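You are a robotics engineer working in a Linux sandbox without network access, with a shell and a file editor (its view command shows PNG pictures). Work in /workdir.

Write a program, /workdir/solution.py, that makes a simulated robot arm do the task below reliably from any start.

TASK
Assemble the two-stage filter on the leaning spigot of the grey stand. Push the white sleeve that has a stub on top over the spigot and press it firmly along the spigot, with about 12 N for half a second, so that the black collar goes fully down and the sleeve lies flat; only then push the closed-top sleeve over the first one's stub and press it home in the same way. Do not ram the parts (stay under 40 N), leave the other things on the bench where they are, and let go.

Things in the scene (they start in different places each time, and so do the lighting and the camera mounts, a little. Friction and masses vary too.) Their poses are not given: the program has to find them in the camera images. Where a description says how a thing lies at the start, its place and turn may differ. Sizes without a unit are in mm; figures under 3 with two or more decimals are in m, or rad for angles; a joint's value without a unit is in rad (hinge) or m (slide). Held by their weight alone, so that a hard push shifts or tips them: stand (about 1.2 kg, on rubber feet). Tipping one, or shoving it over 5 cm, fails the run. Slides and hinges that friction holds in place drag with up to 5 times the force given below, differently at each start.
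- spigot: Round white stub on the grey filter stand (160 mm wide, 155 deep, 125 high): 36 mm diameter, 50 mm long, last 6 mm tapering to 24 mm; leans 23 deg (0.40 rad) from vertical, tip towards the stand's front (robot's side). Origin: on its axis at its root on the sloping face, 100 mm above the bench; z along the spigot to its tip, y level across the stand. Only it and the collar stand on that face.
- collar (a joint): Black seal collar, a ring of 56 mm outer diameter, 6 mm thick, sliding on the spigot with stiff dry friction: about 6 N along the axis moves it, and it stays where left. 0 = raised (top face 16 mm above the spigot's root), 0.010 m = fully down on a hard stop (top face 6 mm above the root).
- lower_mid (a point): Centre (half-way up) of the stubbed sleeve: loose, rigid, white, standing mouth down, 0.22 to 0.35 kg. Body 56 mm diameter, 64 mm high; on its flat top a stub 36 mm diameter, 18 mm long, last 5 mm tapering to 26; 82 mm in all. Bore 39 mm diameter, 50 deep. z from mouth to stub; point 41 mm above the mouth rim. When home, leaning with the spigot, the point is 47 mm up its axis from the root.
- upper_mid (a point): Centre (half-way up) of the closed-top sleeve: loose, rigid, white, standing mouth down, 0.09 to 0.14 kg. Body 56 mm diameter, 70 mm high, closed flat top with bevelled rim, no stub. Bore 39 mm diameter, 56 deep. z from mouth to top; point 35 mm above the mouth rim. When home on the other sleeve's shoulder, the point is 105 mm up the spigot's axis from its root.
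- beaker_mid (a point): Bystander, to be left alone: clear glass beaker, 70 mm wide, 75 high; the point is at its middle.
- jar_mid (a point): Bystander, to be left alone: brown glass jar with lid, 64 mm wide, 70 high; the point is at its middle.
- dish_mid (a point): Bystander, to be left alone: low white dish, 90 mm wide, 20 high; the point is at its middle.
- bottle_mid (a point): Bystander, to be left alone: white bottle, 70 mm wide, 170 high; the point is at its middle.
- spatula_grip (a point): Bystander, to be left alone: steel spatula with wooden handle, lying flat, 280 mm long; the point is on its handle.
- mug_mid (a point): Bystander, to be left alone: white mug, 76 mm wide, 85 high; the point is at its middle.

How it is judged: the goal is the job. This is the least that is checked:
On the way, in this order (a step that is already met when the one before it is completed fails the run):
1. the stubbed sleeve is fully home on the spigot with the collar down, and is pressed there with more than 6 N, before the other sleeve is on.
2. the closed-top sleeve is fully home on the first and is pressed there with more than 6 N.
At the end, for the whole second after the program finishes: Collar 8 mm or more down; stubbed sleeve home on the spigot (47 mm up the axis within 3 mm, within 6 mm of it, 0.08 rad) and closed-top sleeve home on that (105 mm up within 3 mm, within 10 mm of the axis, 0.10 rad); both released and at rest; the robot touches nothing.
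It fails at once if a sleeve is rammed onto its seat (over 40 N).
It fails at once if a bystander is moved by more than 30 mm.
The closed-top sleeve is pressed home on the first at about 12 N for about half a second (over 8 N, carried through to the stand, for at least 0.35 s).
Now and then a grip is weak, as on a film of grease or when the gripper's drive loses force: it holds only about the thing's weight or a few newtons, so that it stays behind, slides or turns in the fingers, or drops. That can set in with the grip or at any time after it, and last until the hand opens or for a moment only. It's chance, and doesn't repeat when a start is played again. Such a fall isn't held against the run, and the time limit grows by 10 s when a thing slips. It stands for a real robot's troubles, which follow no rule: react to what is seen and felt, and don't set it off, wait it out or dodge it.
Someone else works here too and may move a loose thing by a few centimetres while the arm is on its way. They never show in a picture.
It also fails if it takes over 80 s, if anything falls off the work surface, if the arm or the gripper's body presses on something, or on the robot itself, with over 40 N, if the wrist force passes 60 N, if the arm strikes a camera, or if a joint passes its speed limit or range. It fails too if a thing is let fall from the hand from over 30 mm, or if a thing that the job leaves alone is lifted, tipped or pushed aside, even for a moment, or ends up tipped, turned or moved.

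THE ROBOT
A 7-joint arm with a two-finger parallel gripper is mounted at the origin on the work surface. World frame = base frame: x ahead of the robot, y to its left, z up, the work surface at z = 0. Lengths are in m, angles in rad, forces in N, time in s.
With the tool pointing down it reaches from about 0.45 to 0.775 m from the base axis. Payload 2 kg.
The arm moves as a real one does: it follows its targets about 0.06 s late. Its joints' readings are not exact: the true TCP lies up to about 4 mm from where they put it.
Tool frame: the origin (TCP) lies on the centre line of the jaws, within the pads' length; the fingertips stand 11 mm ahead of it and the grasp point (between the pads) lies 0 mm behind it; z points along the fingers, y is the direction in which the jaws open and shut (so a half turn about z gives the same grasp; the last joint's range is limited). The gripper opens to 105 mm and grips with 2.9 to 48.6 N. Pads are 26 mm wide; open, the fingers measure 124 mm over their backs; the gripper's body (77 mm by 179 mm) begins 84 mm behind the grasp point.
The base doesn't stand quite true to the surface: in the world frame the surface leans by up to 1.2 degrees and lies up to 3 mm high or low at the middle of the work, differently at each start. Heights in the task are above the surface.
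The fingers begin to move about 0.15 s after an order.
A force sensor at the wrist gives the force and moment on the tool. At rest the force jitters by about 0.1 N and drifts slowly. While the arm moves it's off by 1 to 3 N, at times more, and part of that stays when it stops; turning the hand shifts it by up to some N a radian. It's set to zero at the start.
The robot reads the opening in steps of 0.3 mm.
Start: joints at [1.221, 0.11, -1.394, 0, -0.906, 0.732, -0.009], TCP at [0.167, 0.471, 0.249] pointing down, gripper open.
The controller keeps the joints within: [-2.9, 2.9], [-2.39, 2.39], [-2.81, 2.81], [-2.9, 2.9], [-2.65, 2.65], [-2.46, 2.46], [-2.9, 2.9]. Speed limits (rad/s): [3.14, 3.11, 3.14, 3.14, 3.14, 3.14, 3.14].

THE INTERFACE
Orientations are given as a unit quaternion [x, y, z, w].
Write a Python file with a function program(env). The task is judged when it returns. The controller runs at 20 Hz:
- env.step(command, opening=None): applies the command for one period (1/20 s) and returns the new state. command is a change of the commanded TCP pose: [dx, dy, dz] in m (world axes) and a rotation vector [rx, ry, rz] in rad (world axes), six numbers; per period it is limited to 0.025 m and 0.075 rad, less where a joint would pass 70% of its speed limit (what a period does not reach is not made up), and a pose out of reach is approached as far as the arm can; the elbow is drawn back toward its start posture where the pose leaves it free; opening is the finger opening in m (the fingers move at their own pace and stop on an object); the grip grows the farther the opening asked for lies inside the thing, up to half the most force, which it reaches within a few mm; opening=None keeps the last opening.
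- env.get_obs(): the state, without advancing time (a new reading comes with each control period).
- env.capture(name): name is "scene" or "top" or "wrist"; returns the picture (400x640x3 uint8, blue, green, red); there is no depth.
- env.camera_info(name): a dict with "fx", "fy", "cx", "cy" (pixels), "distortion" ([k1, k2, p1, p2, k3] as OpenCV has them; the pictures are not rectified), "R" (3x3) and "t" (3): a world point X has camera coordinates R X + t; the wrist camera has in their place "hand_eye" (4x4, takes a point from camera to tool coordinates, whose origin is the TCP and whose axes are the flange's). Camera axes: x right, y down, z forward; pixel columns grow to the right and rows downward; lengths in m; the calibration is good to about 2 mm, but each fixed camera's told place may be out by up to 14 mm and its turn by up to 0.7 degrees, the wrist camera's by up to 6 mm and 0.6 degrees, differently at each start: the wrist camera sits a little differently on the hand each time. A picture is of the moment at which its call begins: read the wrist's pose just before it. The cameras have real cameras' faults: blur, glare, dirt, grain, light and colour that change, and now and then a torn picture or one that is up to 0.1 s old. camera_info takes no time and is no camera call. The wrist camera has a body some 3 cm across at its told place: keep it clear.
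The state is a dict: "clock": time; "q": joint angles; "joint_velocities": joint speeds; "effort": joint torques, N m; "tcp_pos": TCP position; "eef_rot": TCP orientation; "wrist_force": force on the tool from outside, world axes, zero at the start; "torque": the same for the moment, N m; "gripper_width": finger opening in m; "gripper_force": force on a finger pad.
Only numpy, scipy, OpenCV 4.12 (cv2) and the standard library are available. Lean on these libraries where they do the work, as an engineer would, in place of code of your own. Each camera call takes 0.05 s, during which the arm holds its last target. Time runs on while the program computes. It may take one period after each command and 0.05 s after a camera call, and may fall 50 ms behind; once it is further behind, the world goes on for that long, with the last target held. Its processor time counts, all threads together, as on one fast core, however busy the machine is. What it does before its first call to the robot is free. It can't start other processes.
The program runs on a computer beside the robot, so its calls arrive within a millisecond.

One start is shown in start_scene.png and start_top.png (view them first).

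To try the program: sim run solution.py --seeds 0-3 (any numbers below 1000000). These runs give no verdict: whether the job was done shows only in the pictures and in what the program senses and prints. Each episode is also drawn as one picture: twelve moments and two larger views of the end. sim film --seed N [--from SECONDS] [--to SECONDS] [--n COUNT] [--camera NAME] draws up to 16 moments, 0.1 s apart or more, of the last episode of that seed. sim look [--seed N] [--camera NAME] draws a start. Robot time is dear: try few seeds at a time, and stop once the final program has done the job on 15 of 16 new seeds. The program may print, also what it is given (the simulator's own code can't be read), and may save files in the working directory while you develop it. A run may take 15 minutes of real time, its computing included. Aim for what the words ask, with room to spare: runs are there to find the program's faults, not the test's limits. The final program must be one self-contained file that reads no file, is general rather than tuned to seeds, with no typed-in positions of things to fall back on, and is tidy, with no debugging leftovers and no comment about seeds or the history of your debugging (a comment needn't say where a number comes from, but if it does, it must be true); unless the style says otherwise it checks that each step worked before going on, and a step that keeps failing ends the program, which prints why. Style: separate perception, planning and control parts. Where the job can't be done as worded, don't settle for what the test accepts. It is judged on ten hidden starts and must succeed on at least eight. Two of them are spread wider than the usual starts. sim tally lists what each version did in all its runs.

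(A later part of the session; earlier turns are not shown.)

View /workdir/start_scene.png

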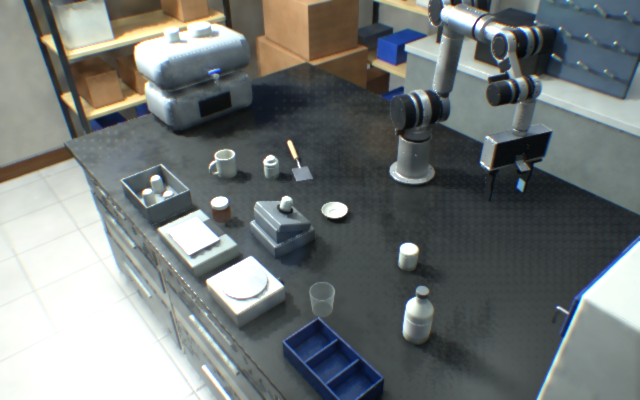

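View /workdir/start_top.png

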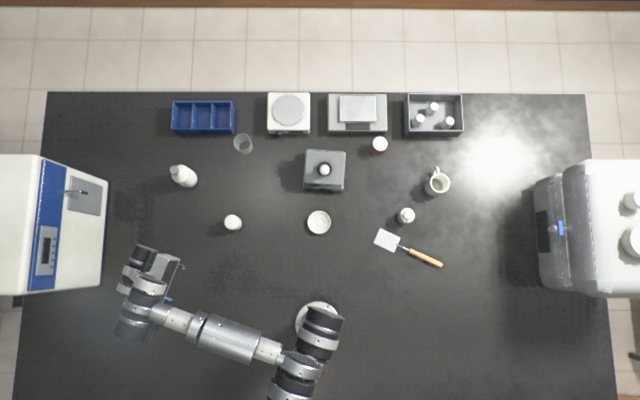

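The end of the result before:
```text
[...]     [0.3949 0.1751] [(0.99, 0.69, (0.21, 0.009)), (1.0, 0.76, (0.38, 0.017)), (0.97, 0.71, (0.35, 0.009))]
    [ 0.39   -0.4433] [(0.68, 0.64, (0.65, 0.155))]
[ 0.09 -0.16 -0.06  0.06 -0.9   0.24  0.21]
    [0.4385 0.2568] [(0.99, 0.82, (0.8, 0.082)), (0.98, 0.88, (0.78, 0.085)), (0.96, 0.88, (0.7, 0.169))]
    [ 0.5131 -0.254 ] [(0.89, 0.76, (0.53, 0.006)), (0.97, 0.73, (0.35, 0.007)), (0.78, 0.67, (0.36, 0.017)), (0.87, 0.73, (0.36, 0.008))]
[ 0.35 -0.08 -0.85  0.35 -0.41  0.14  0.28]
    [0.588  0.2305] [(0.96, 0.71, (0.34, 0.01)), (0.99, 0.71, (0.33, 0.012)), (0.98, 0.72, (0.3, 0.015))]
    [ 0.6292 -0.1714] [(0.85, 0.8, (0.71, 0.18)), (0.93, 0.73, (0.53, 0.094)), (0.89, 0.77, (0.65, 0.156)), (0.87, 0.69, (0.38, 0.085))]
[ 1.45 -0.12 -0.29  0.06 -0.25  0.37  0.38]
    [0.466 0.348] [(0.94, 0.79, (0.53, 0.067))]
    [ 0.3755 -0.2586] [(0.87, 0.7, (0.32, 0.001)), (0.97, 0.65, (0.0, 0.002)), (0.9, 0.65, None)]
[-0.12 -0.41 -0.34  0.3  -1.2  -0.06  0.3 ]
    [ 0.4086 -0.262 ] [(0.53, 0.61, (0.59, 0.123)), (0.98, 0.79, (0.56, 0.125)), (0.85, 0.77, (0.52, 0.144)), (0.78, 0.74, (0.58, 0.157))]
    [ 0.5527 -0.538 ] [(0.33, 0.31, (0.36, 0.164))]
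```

```bash
cd /workdir; cat > dev/rest.py <<'E'


def top_relief(view, place):
    """Relative variation of brightness over a sleeve's top: high with a stub, low without."""
    disc = grid(19 * MM, 2 * MM)
    pixels = view.project(apply(place, disc[np.linalg.norm(disc, axis=1) < 19 * MM] + CLOSED.height * UP))
    seen = view.sees(pixels)
    if seen.mean() < 0.8:
        return None
    values = view.lookup(view.grey, pixels[None])[0][seen]
    return float(values.std() / values.mean())


class Failure(Exception):
    pass


class Eyes:
    def __init__(self, env, arm):
        self.env, self.arm = env, arm
        self.wrist = Camera(env.camera_info("wrist"))

    def look(self):
        self.arm.read()
        return View(self.wrist, self.env.capture("wrist"), self.arm.tool, self.arm.width)


def hand_rotation(yaw, tilt=0.0):
    return turn(yaw * UP) @ turn([0, np.pi - tilt, 0])


def viewpoint(camera, target, rotation, distance, pixel):
    ray = np.linalg.solve(camera.matrix, [*pixel, 1.0]) * distance
    return pose(target - rotation @ apply(camera.mount, ray), rotation)


def heading(stand):
    return float(np.arctan2(-stand[0, 1], stand[1, 1]))


PERIOD = 0.05


class Arm:
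    def __init__(self, env):
        self.env = env
        self.read()
        self.target, self.zero = self.tool, np.zeros(3)

    def read(self, state=None):
        state = state or self.env.get_obs()
        self.tool = pose(state["tcp_pos"], Rotation.from_quat(state["eef_rot"]).as_matrix())
        self.raw_force = np.array(state["wrist_force"])
        self.width, self.clock = state["gripper_width"], state["clock"]

    @property
    def force(self):
        return self.raw_force - self.zero

    def step(self, target=None, opening=None):
        target = self.target if target is None else target
        self.read(self.env.step(difference(target, self.target), opening))
        self.target = target

    def wait(self, periods, opening=None):
        for _ in range(periods):
            self.step(opening=opening)

    def tare(self):
        readings = []
        for _ in range(3):
            self.step()
            readings.append(self.raw_force)
        self.zero = np.mean(readings, 0)

    def move(self, *goals, speed=0.4, opening=None):
        for target in smooth_path([self.target, *goals], speed):
            self.step(target, opening)
        self.wait(4)
        print("   move", round(self.clock, 2), difference(self.target, self.tool).round(4))

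    def grip(self, opening):
        self.wait(4, opening)
        for _ in range(40):
            before = self.width
            self.step()
            if abs(self.width - before) < 0.2 * MM:
                break

    def slide(self, direction, speed, gain=0.06 * MM):
        force = self.force
        sideways = force - (force @ direction) * direction
        give = unit(sideways) * np.clip((np.linalg.norm(sideways) - 2.0) * gain, 0, 0.6 * MM)
        self.step(shifted(self.target, direction * speed * PERIOD + give))


def shifted(frame, offset):
    return pose(frame[:3, 3] + offset, frame[:3, :3])


def difference(goal, start):
    return np.r_[goal[:3, 3] - start[:3, 3], Rotation.from_matrix(goal[:3, :3] @ start[:3, :3].T).as_rotvec()]


def smooth_path(corners, speed, turn_rate=1.2, ramp=7):
    samples = []
    for start, goal in zip(corners, corners[1:]):
        delta = difference(goal, start)
        count = int(max(np.linalg.norm(delta[:3]) / speed, np.linalg.norm(delta[3:]) / turn_rate) / PERIOD) + 1
        samples += [nudged(start, delta * (i + 1) / count) for i in range(count)]
    samples = np.array([corners[0]] * (ramp - 1) + samples + [corners[-1]] * (ramp - 1))
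    window = np.hanning(ramp + 2)[1:-1]
    blend = np.lib.stride_tricks.sliding_window_view(samples, ramp, axis=0) @ (window / window.sum())
    return [pose(m[:3, 3], Rotation.from_matrix(m[:3, :3]).as_matrix()) for m in blend]


def program(env):
    arm = Arm(env)
    eyes = Eyes(env, arm)
    views = []
    for side in (1, -1):
        arm.move(pose([0.35, 0.19 * side, 0.45], hand_rotation(0.15 * side, 0.28)))
        views.append(eyes.look())
    stand = find_stand(views).place
    near = []
    for yaw, tilt in ((-0.8, 0.1), (0, 0.45), (0.8, 0.1)):
        arm.move(viewpoint(eyes.wrist, stand[:3, 3], hand_rotation(heading(stand) + yaw, tilt), 0.3, (330, 125)))
        near.append(eyes.look())
    stand = fit(STAND, stand, near, [.008] * 3 + [.012, .012, .1], (10, 7, 5, 3, 2, 2), True)
    print("stand", stand[:3, 3], stand[:3, 2], (eyes.wrist.mount - eyes.wrist.told_mount)[:3, 3])
    found = find_upright(CLOSED, views)[:2]
    relief = [np.mean([r for r in (top_relief(v, best_shift(CLOSED, s.place, v, grid(.006, .001))[0]) for v in views) if r is not None]) for s in found]
    print([(s.place[:2, 3], s.score) for s in found], relief)
    found = [found[i] for i in np.argsort(relief)[::-1]]
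    axis = stand[:3, 2]
    for shape, sighting, seat, tip in zip((STUBBED, CLOSED), found, (0.016, 0.070), (0.050, 0.088)):
        place = sighting.place
        rotation = hand_rotation(np.arctan2(place[1, 3], place[0, 3]) * 0.7)
        far = viewpoint(eyes.wrist, place[:3, 3] + 0.06 * UP, rotation, 0.30, (300, 160))
        arm.move(pose([*far[:2, 3], 0.26], rotation), far, opening=0.09)
        for k in range(2):
            view = eyes.look()
            place, score, seen = best_shift(shape, place, view, grid(0.02, 0.001))
            place = fit(shape, place, [view], [.004, .004, .002, .002, .002, .001])
            print(shape.name, place[:3, 3], score, seen, view.support(shape, place), top_relief(view, place))
            if k == 0:
                arm.move(pose(place[:3, 3] + (shape.height + 0.025) * UP, rotation))
        arm.move(pose(place[:3, 3] + 0.038 * UP, rotation), speed=0.15)
        eyes.look()
        arm.grip(0.045)
        held = inverse(arm.tool) @ place
        held[1, 3] = 0
        held[:3, :3] = turn([0, np.pi, 0])
        arm.move(shifted(arm.target, 0.02 * UP), speed=0.15)
        view = eyes.look()
        seen = inverse(view.tool) @ fit(shape, view.tool @ held, [view], [.003, .003, .003, .02, .02, .001])
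        print("held", arm.width, held[:3, 3], seen[:3, 3], seen[:3, 2], view.support(shape, view.tool @ seen))
        above = stand @ pose([0, 0, tip + 0.012]) @ inverse(held)
        aside = stand @ pose([-0.04, 0, tip + 0.022]) @ inverse(held)
        arm.move(pose([*arm.target[:2, 3], aside[2, 3] + 0.01], rotation), aside, speed=0.3)
        view = eyes.look()
        seen = inverse(view.tool) @ fit(shape, view.tool @ held, [view], [.003, .003, .003, .02, .02, .001])
        print("held", arm.width, held[:3, 3], seen[:3, 3], seen[:3, 2], view.support(shape, view.tool @ seen))
        arm.move(above)
        eyes.look()
        arm.tare()
        while True:
            height = apply(inverse(stand) @ arm.tool, held[:3, 3])[2]
            if arm.force @ axis > 4 or height < seat - 0.004:
                break
            arm.slide(-axis, 0.010)
        print("inserted", arm.clock, height, arm.force)
        arm.grip(0.075)
        top = seat + shape.height + 0.011
        rot = arm.target[:3, :3]
        arm.move(pose(apply(stand, np.array([0, 0, top + 0.012])), rot), speed=0.2)
        eyes.look()
        arm.grip(0.0)
        arm.tare()
        for _ in range(120):
            height = apply(inverse(stand), arm.tool[:3, 3])[2] - 0.011
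            if arm.force @ axis > (28 if shape is STUBBED else 12) or height < top - 0.011 - 0.016:
                break
            arm.slide(-axis, 0.005)
        print("pressed", arm.clock, height, arm.force)
        arm.wait(10)
        arm.move(shifted(arm.target, 0.05 * axis), speed=0.2)
        eyes.look()
E
cat > dev/wrap.py <<'E'


import pickle as _pk, time as _tm, hashlib as _hl, builtins as _bi
_program = program
class _Rec:
    def __init__(s, env): s.env=env; s.steps=[]; s.shots=[]; s.log=[]
    def step(s,c,opening=None):
        o=s.env.step(c,opening); s.steps.append((np.array(c),opening,o)); return o
    def get_obs(s): return s.env.get_obs()
    def camera_info(s,n): return s.env.camera_info(n)
    def capture(s,n):
        o=s.env.get_obs(); im=s.env.capture(n); s.shots.append((n,'',o,im)); return im
def program(env):
    np.set_printoptions(precision=4,suppress=True,linewidth=170)
    r=_Rec(env); info={n:env.camera_info(n) for n in ('scene','top','wrist')}
    name='data/r_%d.pkl'%(_tm.time_ns()//1000%10**11); print(name)
    try: _program(r)
    finally:
        _pk.dump({'info':info,'shots':r.shots,'steps':r.steps},open(name,'wb'))
E
cat dev/percep.py dev/rest.py dev/wrap.py > dev/run.py; sim run dev/run.py --seeds 1
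```

```text
seed 1: ran (46.54 s, 0.59 s of it while the program computed)
  peaks (forces smoothed over 0.04 s; joint_speed as a share of its limit): {'wrist_N': 33.9, 'joint_speed': 0.7}
  printed:
    data/r_23829219631.pkl
       move 1.5 [ 0.0006 -0.0006 -0.0003 -0.0025  0.0016 -0.001 ]
       move 3.0 [ 0.0016  0.0006  0.0002  0.0003 -0.0024  0.0035]
       move 4.73 [ 0.0006 -0.0026  0.     -0.0014 -0.0022 -0.0034]
       move 6.03 [-0.0021  0.0031 -0.0043  0.0064  0.0082  0.0042]
       move 7.33 [ 0.0003 -0.0013  0.0018 -0.0041 -0.0017  0.0013]
    stand [ 0.5395 -0.04    0.102 ] [-0.3699 -0.0985  0.9238] [-0.0013 -0.003  -0.0036]
    [(array([0.53  , 0.1839]), 0.9649644683223593), (array([ 0.3994, -0.2355]), 0.9578568670608381)] [np.float64(0.01704413630068302), np.float64(0.12799254059791565)]
       move 9.59 [-0.0012 -0.001  -0.0035  0.0023  0.0034 -0.0023]
    stubbed sleeve [ 0.4013 -0.2309  0.0047] 0.7885998661090095 1.0 (array([0.803]), array([1.])) 0.16197240352630615
       move 10.39 [ 0.0015  0.0002  0.0016 -0.0019 -0.0036  0.0036]
    stubbed sleeve [ 0.4012 -0.2308  0.0062] 0.7330934989771639 0.8080808080808081 (array([0.7639]), array([0.798])) None
       move 11.39 [ 0.0004 -0.0007  0.0005 -0.0003 -0.0009  0.0008]
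       move 12.54 [-0.0009  0.0002 -0.0016  0.0024  0.0035  0.0008]
    held 0.055188 [-0.0007  0.      0.0375] [-0.0007 -0.0002  0.0364] [-0.0135  0.0159 -0.9998] (array([0.4723]), array([0.3922]))
       move 14.19 [-0.0002  0.     -0.0032  0.0027  0.0017 -0.0012]
    held 0.055188 [-0.0007  0.      0.0375] [-0.0006  0.0005  0.0359] [-0.0167  0.0053 -0.9998] (array([0.3809]), array([0.3922]))
       move 14.89 [ 0.0004 -0.0014  0.0016 -0.003  -0.002   0.0006]
    inserted 19.7417 0.016645057982547486 [-4.0273 -1.2548  7.93  ]
       move 21.09 [-0.0004 -0.0012 -0.0009 -0.0012  0.0025  0.0001]
    pressed 27.2417 0.08800630228679074 [-16.2405  -2.2471  28.4743]
       move 28.54 [-0.0005 -0.0005 -0.0013  0.      0.0031  0.0009]
       move 29.89 [-0.0007  0.0012 -0.0025 -0.0003  0.0018  0.0034]
    closed-top sleeve [0.5303 0.1842 0.0003] 0.969072999499514 1.0 (array([0.9697]), array([1.])) 0.014041678048670292
       move 30.74 [ 0.0017 -0.0012  0.0023  0.0019 -0.0043 -0.0011]
    closed-top sleeve [0.5281 0.1849 0.0001] 0.793430362240699 0.75 (array([0.7189]), array([0.75])) None
       move 31.69 [ 0.      0.0009  0.0004  0.0005 -0.0005  0.0026]
       move 32.84 [-0.001  -0.0007 -0.0015 -0.0009  0.0037  0.0012]
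    held 0.054432 [-0.0001  0.      0.0376] [-0.0024  0.0006  0.0364] [ 0.0039 -0.0011 -1.    ] (array([0.4554]), array([0.4107]))
       move 34.89 [-0.0005 -0.0001 -0.0044  0.004   0.0045 -0.0019]
    held 0.054432 [-0.0001  0.      0.0376] [-0.0018  0.0006  0.0374] [ 0.0041 -0.0016 -1.    ] (array([0.313]), array([0.3929]))
       move 35.59 [ 0.0008 -0.0014  0.0023 -0.0038 -0.0042  0.0005]
    inserted 38.9417 0.06966422914946692 [-6.2923 -2.2404  8.1394]
       move 40.24 [-0.0005 -0.0002 -0.0022  0.0009  0.004   0.001 ]
    pressed 43.8917 0.14033080120085506 [-5.6615 -1.3766 10.9016]
       move 45.19 [-0.0006 -0.0004 -0.0015  0.0002  0.0032  0.0009]
seed 1 drawn, picture: /workdir/pics/film_9_1.png
1 run
```

```bash
cd /workdir; cat > dev/show.py <<'E'
import sys,pickle,glob,cv2,numpy as np
f=sys.argv[1] if len(sys.argv)>1 and sys.argv[1]!='-' else sorted(glob.glob('data/r_*'))[-1]
D=pickle.load(open(f,'rb'));S=D['shots']
a=float(sys.argv[2]) if len(sys.argv)>2 else 0;b=float(sys.argv[3]) if len(sys.argv)>3 else 999
I=[cv2.putText(s[3].copy(),'%d t=%.1f'%(i,s[2]['clock']),(5,20),0,.7,(0,255,255),2) for i,s in enumerate(S) if a<=s[2]['clock']<=b]
while len(I)%4: I.append(I[0]*0)
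cv2.imwrite('a.png',cv2.resize(np.vstack([np.hstack(I[i:i+4]) for i in range(0,len(I),4)]),None,fx=.75,fy=.75,interpolation=cv2.INTER_AREA))
E
python3 dev/show.py
cat > dev/tr.py <<'E'
import sys,pickle,glob,numpy as np
from scipy.spatial.transform import Rotation as R
np.set_printoptions(precision=2,suppress=True,linewidth=170,sign=' ',floatmode='fixed')
f=sys.argv[1] if sys.argv[1]!='-' else sorted(glob.glob('data/r_*'))[-1]
D=pickle.load(open(f,'rb'));a,b=map(float,sys.argv[2:4]);k=int(sys.argv[4]) if len(sys.argv)>4 else 1
S=[s for s in D['steps'] if a<=s[2]['clock']<=b];M=R.from_quat(S[0][2]['eef_rot']).as_matrix();p0=S[0][2]['tcp_pos'];c=np.zeros(3)
for i,(u,op,o) in enumerate(S):
    if i: c+=u[:3]
    if i%k==0: print('%.2f'%o['clock'],'cmd',c@M*1e3,'pos',(o['tcp_pos']-p0)@M*1e3,'F',o['wrist_force']@M,'M',o['torque']@M,'w %.1f g %.1f'%(o['gripper_width']*1e3,o['gripper_force']))
E
python3 dev/tr.py - 14.9 20.2 3; python3 dev/tr.py - 21 27.8 2
```

View /workdir/a.png

View /workdir/pics/film_9_1.png

```text
14.99 cmd [ 0.00  0.00  0.00] pos [ 0.00  0.00  0.00] F [ 4.83  0.52  1.80] M [-0.01  0.56 -0.01] w 55.2 g 24.7
15.14 cmd [-0.00 -0.00  0.50] pos [-0.15 -0.23 -0.41] F [ 5.21  0.41  1.64] M [-0.04  0.58 -0.01] w 55.2 g 24.7
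15.29 cmd [-0.00 -0.01  2.00] pos [-1.24 -0.97 -0.68] F [ 5.04  0.46  2.04] M [-0.03  0.54 -0.01] w 55.2 g 24.7
15.44 cmd [-0.01 -0.01  3.50] pos [-1.94 -1.47 -0.76] F [ 4.79  0.27  1.75] M [-0.02  0.54 -0.01] w 55.2 g 24.7
15.59 cmd [-0.01 -0.01  5.00] pos [-3.21 -2.17 -0.50] F [ 5.10  0.28  1.83] M [ 0.01  0.54 -0.02] w 55.2 g 24.7
15.74 cmd [-0.01 -0.02  6.50] pos [-3.75 -2.07  1.56] F [ 5.09  0.76  2.14] M [-0.02  0.58 -0.01] w 55.2 g 24.7
15.89 cmd [-0.02 -0.02  8.00] pos [-3.12 -1.82  4.08] F [ 5.16  0.44  2.12] M [-0.02  0.55 -0.02] w 55.2 g 24.7
16.04 cmd [-0.02 -0.03  9.50] pos [-1.91 -1.37  6.57] F [ 5.24  0.36  2.05] M [-0.04  0.56 -0.02] w 55.2 g 24.7
16.19 cmd [-0.02 -0.03 11.00] pos [-1.60 -1.34  8.35] F [ 5.05  0.28  1.82] M [-0.02  0.56 -0.02] w 55.2 g 24.7
16.34 cmd [-0.02 -0.03 12.50] pos [-1.42 -1.33  9.98] F [ 4.98  0.38  1.74] M [-0.01  0.55  0.00] w 55.2 g 24.7
16.49 cmd [-0.03 -0.04 14.00] pos [-1.32 -1.34 11.55] F [ 5.10  0.44  1.66] M [-0.02  0.57 -0.01] w 55.2 g 24.7
16.64 cmd [-0.03 -0.04 15.50] pos [-1.28 -1.38 13.06] F [ 4.68  0.30  1.81] M [-0.03  0.55 -0.00] w 55.2 g 24.7
16.79 cmd [-0.03 -0.05 17.00] pos [-1.23 -1.42 14.58] F [ 5.01  0.46  1.74] M [-0.04  0.55 -0.01] w 55.2 g 24.7
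16.94 cmd [-0.04 -0.05 18.50] pos [-1.18 -1.46 16.09] F [ 4.76  0.38  1.53] M [-0.02  0.55  0.00] w 55.2 g 24.7
17.09 cmd [-0.04 -0.05 20.00] pos [-1.18 -1.52 17.58] F [ 5.02  0.35  1.86] M [-0.02  0.55 -0.01] w 55.2 g 24.7
17.24 cmd [-0.04 -0.06 21.50] pos [-1.16 -1.57 19.08] F [ 4.93  0.42  2.07] M [-0.03  0.56  0.00] w 55.2 g 24.7
17.39 cmd [-0.05 -0.06 23.00] pos [-1.12 -1.62 20.58] F [ 5.00  0.14  2.10] M [-0.01  0.55 -0.02] w 55.2 g 24.7
17.54 cmd [-0.05 -0.07 24.50] pos [-1.08 -1.67 22.08] F [ 4.79  0.63  1.80] M [-0.00  0.55 -0.01] w 55.2 g 24.7
17.69 cmd [-0.05 -0.07 26.00] pos [-1.07 -1.70 23.58] F [ 4.99  0.37  2.03] M [ 0.03  0.58 -0.01] w 55.2 g 24.7
17.84 cmd [-0.05 -0.07 27.50] pos [-1.37 -1.27 25.08] F [ 4.75  0.74  1.84] M [-0.01  0.56 -0.02] w 55.2 g 24.7
17.99 cmd [-0.06 -0.08 29.00] pos [-1.40 -1.22 26.59] F [ 4.91  0.53  1.90] M [-0.02  0.56  0.00] w 55.2 g 24.7
18.14 cmd [-0.06 -0.08 30.50] pos [-1.42 -1.18 28.09] F [ 4.86  0.33  1.93] M [-0.01  0.55  0.00] w 55.2 g 24.7
18.29 cmd [-0.06 -0.09 32.00] pos [-1.44 -1.18 29.59] F [ 4.86  0.29  1.88] M [-0.03  0.54 -0.02] w 55.2 g 24.7
18.44 cmd [-0.07 -0.09 33.50] pos [-1.44 -1.17 31.10] F [ 4.78  0.50  1.49] M [-0.04  0.57 -0.01] w 55.2 g 24.7
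18.59 cmd [-0.07 -0.09 35.00] pos [-1.45 -1.17 32.59] F [ 5.03  0.55  1.88] M [-0.05  0.57 -0.01] w 55.2 g 24.7
18.74 cmd [-0.07 -0.10 36.50] pos [-1.45 -1.17 34.09] F [ 4.99  0.31  1.65] M [-0.03  0.54 -0.01] w 55.2 g 24.7
18.89 cmd [-0.08 -0.10 38.00] pos [-1.46 -1.18 35.59] F [ 4.92  0.21  1.61] M [-0.01  0.54 -0.00] w 55.2 g 24.7
19.04 cmd [-0.08 -0.11 39.50] pos [-1.46 -1.18 37.09] F [ 5.06  0.09  1.83] M [-0.02  0.57 -0.00] w 55.2 g 24.7
19.19 cmd [-0.08 -0.11 41.00] pos [-1.47 -1.19 38.59] F [ 4.98  0.17  1.80] M [ 0.00  0.54  0.00] w 55.2 g 24.7
19.34 cmd [-0.08 -0.12 42.50] pos [-1.47 -1.19 40.09] F [ 4.97  0.32  1.96] M [-0.01  0.55 -0.00] w 55.2 g 24.7
19.49 cmd [-0.09 -0.12 44.00] pos [-1.48 -1.20 41.59] F [ 4.76  0.18  1.81] M [-0.03  0.54 -0.02] w 55.2 g 24.7
19.64 cmd [-0.09 -0.12 45.50] pos [-1.47 -1.20 43.09] F [ 5.11  0.02  1.52] M [-0.02  0.56 -0.01] w 55.2 g 24.7
19.79 cmd [-0.09 -0.13 46.50] pos [-1.54 -1.20 44.05] F [ 6.20  0.47 -9.68] M [-0.32  0.74 -0.02] w 55.2 g 24.5
19.94 cmd [-0.09 -0.13 46.50] pos [-2.22 -1.68 44.11] F [ 3.79 -0.18 -1.04] M [ 0.03  0.30 -0.01] w 59.0 g 0.0
20.09 cmd [-0.09 -0.13 46.50] pos [-2.58 -1.98 44.28] F [ 3.80  0.31 -0.59] M [-0.02  0.31 -0.02] w 73.8 g 0.0
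21.04 cmd [ 0.00  0.00  0.00] pos [ 0.00  0.00  0.00] F [ 3.84  0.40 -0.72] M [-0.00  0.33 -0.03] w 75.1 g 0.0
21.19 cmd [ 0.00  0.00  0.00] pos [ 0.43 -0.41 -0.03] F [ 3.72  0.42 -0.48] M [ 0.00  0.30  0.01] w 75.1 g 0.0
21.29 cmd [ 0.00  0.00  0.00] pos [ 0.61 -0.58 -0.04] F [ 3.55  0.37 -0.53] M [-0.01  0.32 -0.01] w 75.1 g 0.0
21.39 cmd [ 0.00  0.00  0.00] pos [ 0.72 -0.68 -0.05] F [ 3.79  0.33 -0.60] M [-0.02  0.32 -0.01] w 64.3 g 0.0
21.49 cmd [ 0.00  0.00  0.00] pos [ 0.37 -0.89 -0.36] F [ 3.87  0.37 -0.55] M [-0.01  0.31 -0.02] w 47.6 g 0.0
21.59 cmd [ 0.00  0.00  0.00] pos [ 0.20 -1.01 -0.50] F [ 3.59  0.41 -0.64] M [-0.01  0.34 -0.01] w 30.2 g 0.0
21.69 cmd [ 0.00  0.00  0.00] pos [ 0.20 -1.04 -0.51] F [ 3.65  0.61 -0.67] M [-0.02  0.32 -0.01] w 12.9 g 0.0
21.79 cmd [ 0.00  0.00  0.00] pos [ 0.21 -1.04 -0.51] F [ 3.60  0.55 -0.51] M [-0.01  0.32 -0.02] w 1.8 g 0.0
21.89 cmd [ 0.00  0.00  0.00] pos [ 0.29 -1.03 -0.37] F [ 3.97  0.31 -0.57] M [-0.03  0.33 -0.02] w 0.5 g 0.0
21.99 cmd [ 0.00  0.00  0.00] pos [ 0.48 -1.01 -0.03] F [ 3.85  0.29 -0.68] M [-0.02  0.32 -0.02] w 0.5 g 0.0
22.09 cmd [ 0.00 -0.00  0.25] pos [ 0.54 -1.01  0.10] F [ 3.76  0.43 -0.63] M [-0.02  0.32 -0.02] w 0.5 g 0.0
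22.19 cmd [ 0.00 -0.00  0.75] pos [ 0.69 -0.99  0.38] F [ 3.69  0.46 -0.57] M [-0.03  0.31 -0.00] w 0.5 g 0.0
22.29 cmd [ 0.00 -0.00  1.25] pos [ 0.89 -0.96  0.75] F [ 3.63  0.27 -0.70] M [-0.02  0.31  0.00] w 0.5 g 0.0
22.39 cmd [ 0.01 -0.00  1.75] pos [ 1.07 -0.94  1.09] F [ 3.67  0.33 -0.66] M [-0.01  0.31 -0.00] w 0.5 g 0.0
22.49 cmd [ 0.01 -0.00  2.25] pos [ 1.24 -0.92  1.40] F [ 3.69  0.27 -0.95] M [ 0.00  0.33  0.00] w 0.5 g 0.0
22.59 cmd [ 0.01 -0.00  2.75] pos [ 1.09 -1.12  1.73] F [ 3.37  0.54 -0.94] M [-0.02  0.32 -0.01] w 0.5 g 0.0
22.69 cmd [ 0.01 -0.00  3.25] pos [ 0.83 -1.38  2.05] F [ 3.61  0.21 -0.95] M [-0.04  0.30 -0.01] w 0.5 g 0.0
22.79 cmd [ 0.01 -0.00  3.75] pos [ 0.69 -1.57  2.39] F [ 3.70  0.47 -0.77] M [-0.03  0.33 -0.02] w 0.5 g 0.0
22.89 cmd [ 0.01 -0.00  4.25] pos [-0.04 -2.20  2.71] F [ 3.25  0.56 -0.67] M [-0.00  0.31 -0.01] w 0.5 g 0.0
22.99 cmd [ 0.01 -0.00  4.75] pos [ 0.46 -2.22  3.67] F [ 3.46  0.47 -0.74] M [-0.02  0.32 -0.02] w 0.5 g 0.0
23.09 cmd [ 0.02 -0.00  5.25] pos [ 0.92 -2.25  4.56] F [ 3.89  0.81 -0.62] M [-0.03  0.29 -0.02] w 0.5 g 0.0
23.19 cmd [ 0.02 -0.00  5.75] pos [ 1.03 -2.27  5.23] F [ 3.61  0.47 -0.71] M [-0.01  0.31 -0.01] w 0.5 g 0.0
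23.29 cmd [ 0.02 -0.00  6.25] pos [ 0.89 -1.78  5.87] F [ 3.54  0.42 -0.94] M [-0.03  0.30 -0.00] w 0.5 g 0.0
23.39 cmd [ 0.02 -0.00  6.75] pos [ 0.79 -1.39  6.48] F [ 3.80  0.38 -0.86] M [-0.01  0.32 -0.02] w 0.5 g 0.0
23.49 cmd [ 0.02 -0.01  7.25] pos [ 0.74 -1.18  7.05] F [ 3.72  0.12 -0.68] M [-0.02  0.32 -0.00] w 0.5 g 0.0
23.59 cmd [ 0.02 -0.01  7.75] pos [ 0.72 -1.09  7.59] F [ 3.73  0.50 -0.90] M [-0.01  0.30  0.00] w 0.5 g 0.0
23.69 cmd [ 0.03 -0.01  8.25] pos [ 0.71 -1.05  8.10] F [ 3.64  0.51 -0.62] M [-0.02  0.31 -0.00] w 0.5 g 0.0
23.79 cmd [ 0.03 -0.01  8.75] pos [ 0.72 -1.04  8.62] F [ 3.66  0.32 -0.81] M [-0.01  0.32 -0.02] w 0.5 g 0.0
23.89 cmd [ 0.03 -0.01  9.25] pos [ 0.72 -1.05  9.12] F [ 3.58  0.33 -0.69] M [-0.03  0.30 -0.01] w 0.5 g 0.0
23.99 cmd [ 0.03 -0.01  9.75] pos [ 0.73 -1.06  9.61] F [ 3.53  0.66 -0.60] M [-0.03  0.32 -0.00] w 0.5 g 0.0
24.09 cmd [ 0.03 -0.01 10.25] pos [ 0.73 -1.07 10.12] F [ 3.69  0.50 -0.65] M [-0.02  0.31 -0.01] w 0.5 g 0.0
24.19 cmd [ 0.03 -0.01 10.75] pos [ 0.74 -1.08 10.62] F [ 3.76  0.35 -0.93] M [-0.01  0.31 -0.01] w 0.5 g 0.0
24.29 cmd [ 0.03 -0.01 11.25] pos [ 0.75 -1.09 11.11] F [ 3.69  0.29 -0.81] M [-0.02  0.32 -0.01] w 0.5 g 0.0
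24.39 cmd [ 0.04 -0.01 11.75] pos [ 0.75 -1.10 11.61] F [ 3.96  0.39 -0.77] M [-0.02  0.31 -0.00] w 0.5 g 0.0
24.49 cmd [ 0.04 -0.01 12.25] pos [ 0.77 -1.11 12.12] F [ 3.55  0.48 -0.50] M [-0.01  0.31 -0.01] w 0.5 g 0.0
24.59 cmd [ 0.04 -0.01 12.75] pos [ 0.77 -1.11 12.62] F [ 3.93  0.34 -0.56] M [-0.00  0.31 -0.00] w 0.5 g 0.0
24.69 cmd [ 0.04 -0.01 13.25] pos [ 0.76 -1.13 13.11] F [ 3.76  0.52 -0.56] M [-0.02  0.31 -0.02] w 0.5 g 0.0
24.79 cmd [ 0.04 -0.01 13.75] pos [ 0.77 -1.13 13.61] F [ 3.64  0.47 -0.61] M [-0.02  0.32 -0.00] w 0.5 g 0.0
24.89 cmd [ 0.04 -0.01 14.25] pos [ 0.71 -1.14 13.87] F [ 4.34  0.74 -7.11] M [-0.12  0.47 -0.01] w 0.5 g 3.2
24.99 cmd [ 0.05 -0.01 14.75] pos [ 0.64 -1.15 13.94] F [ 4.77  0.97 -9.80] M [-0.15  0.59 -0.01] w 0.5 g 4.6
25.09 cmd [ 0.05 -0.01 15.25] pos [ 0.61 -1.14 14.18] F [  4.65   0.69 -10.10] M [-0.16  0.64 -0.01] w 0.5 g 4.7
25.19 cmd [ 0.05 -0.01 15.75] pos [ 0.53 -1.17 14.54] F [  5.11   0.75 -10.04] M [-0.19  0.71  0.01] w 0.5 g 4.7
25.29 cmd [ 0.05 -0.01 16.25] pos [ 0.47 -1.17 14.93] F [  5.21   1.00 -10.42] M [-0.18  0.76  0.00] w 0.5 g 4.7
25.39 cmd [ 0.05 -0.01 16.75] pos [ 0.56 -1.18 15.58] F [  5.39   1.25 -10.29] M [-0.20  0.70 -0.01] w 0.5 g 4.7
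25.49 cmd [ 0.05 -0.01 17.25] pos [ 0.57 -1.19 16.10] F [ 5.24  1.06 -9.96] M [-0.22  0.70  0.00] w 0.5 g 4.7
25.59 cmd [ 0.05 -0.01 17.75] pos [ 0.57 -1.18 16.59] F [  5.23   1.26 -10.13] M [-0.20  0.70  0.01] w 0.5 g 4.7
25.69 cmd [ 0.06 -0.01 18.25] pos [ 0.58 -1.19 17.09] F [ 5.00  1.20 -9.96] M [-0.21  0.68 -0.02] w 0.5 g 4.7
25.79 cmd [ 0.06 -0.01 18.75] pos [ 0.59 -1.19 17.60] F [ 5.19  1.19 -9.88] M [-0.23  0.67 -0.00] w 0.5 g 4.7
25.89 cmd [ 0.06 -0.01 19.25] pos [ 0.60 -1.19 18.10] F [ 4.98  1.37 -9.97] M [-0.24  0.68 -0.02] w 0.5 g 4.7
25.99 cmd [ 0.06 -0.01 19.75] pos [ 0.59 -1.20 18.59] F [  5.07   1.24 -10.25] M [-0.24  0.68  0.01] w 0.5 g 4.7
26.09 cmd [ 0.06 -0.01 20.25] pos [ 0.61 -1.20 19.10] F [  4.81   1.11 -10.05] M [-0.24  0.65 -0.01] w 0.5 g 4.7
26.19 cmd [ 0.06 -0.01 20.75] pos [ 0.61 -1.21 19.60] F [  5.17   1.30 -10.02] M [-0.24  0.65 -0.00] w 0.5 g 4.7
26.29 cmd [ 0.07 -0.02 21.25] pos [ 0.62 -1.21 20.10] F [ 4.99  1.32 -9.97] M [-0.26  0.68 -0.01] w 0.5 g 4.7
26.39 cmd [ 0.07 -0.02 21.75] pos [ 0.63 -1.22 20.60] F [ 5.15  1.32 -9.97] M [-0.26  0.64 -0.00] w 0.5 g 4.7
26.49 cmd [ 0.07 -0.02 22.25] pos [ 0.63 -1.22 21.10] F [ 5.10  1.36 -9.89] M [-0.26  0.66 -0.00] w 0.5 g 4.7
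26.59 cmd [ 0.07 -0.02 22.75] pos [ 0.64 -1.22 21.60] F [ 5.11  1.60 -9.93] M [-0.29  0.64 -0.01] w 0.5 g 4.7
26.69 cmd [ 0.07 -0.02 23.25] pos [ 0.64 -1.23 22.10] F [  5.15   1.41 -10.38] M [-0.30  0.64 -0.01] w 0.5 g 4.7
26.79 cmd [ 0.07 -0.02 23.75] pos [ 0.56 -1.25 22.36] F [  5.42   1.74 -16.48] M [-0.37  0.79 -0.01] w 0.5 g 7.8
26.89 cmd [  0.11   0.01  24.25] pos [ 0.48 -1.27 22.41] F [  6.16   1.83 -20.01] M [-0.42  0.93 -0.01] w 0.5 g 9.6
26.99 cmd [  0.22   0.07  24.75] pos [ 0.38 -1.28 22.45] F [  6.43   2.06 -23.08] M [-0.44  1.05 -0.00] w 0.5 g 11.2
27.09 cmd [  0.36   0.15  25.25] pos [ 0.30 -1.27 22.49] F [  7.12   2.01 -25.58] M [-0.45  1.19 -0.00] w 0.5 g 12.5
27.19 cmd [  0.58   0.26  25.75] pos [ 0.15 -1.32 22.52] F [  7.69   2.22 -28.26] M [-0.48  1.35 -0.00] w 0.5 g 13.7
27.29 cmd [  0.71   0.32  26.00] pos [ 0.14 -1.33 22.60] F [  7.85   2.40 -34.09] M [-0.56  1.44 -0.00] w 0.5 g 16.8
27.39 cmd [  0.71   0.32  26.00] pos [ 0.15 -1.33 22.61] F [  8.02   2.39 -34.16] M [-0.54  1.42  0.02] w 0.5 g 16.8
27.49 cmd [  0.71   0.32  26.00] pos [ 0.15 -1.34 22.61] F [  8.06   2.51 -34.16] M [-0.55  1.43 -0.01] w 0.5 g 16.8
27.59 cmd [  0.71   0.32  26.00] pos [ 0.15 -1.34 22.60] F [  7.98   2.29 -34.13] M [-0.53  1.40  0.02] w 0.5 g 16.8
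27.69 cmd [  0.71   0.32  26.00] pos [ 0.15 -1.33 22.61] F [  7.94   2.47 -34.23] M [-0.56  1.43 -0.01] w 0.5 g 16.8
27.79 cmd [  0.71   0.32  25.69] pos [ 0.14 -1.34 22.60] F [  7.85   2.37 -34.14] M [-0.57  1.42  0.03] w 0.5 g 16.8
```

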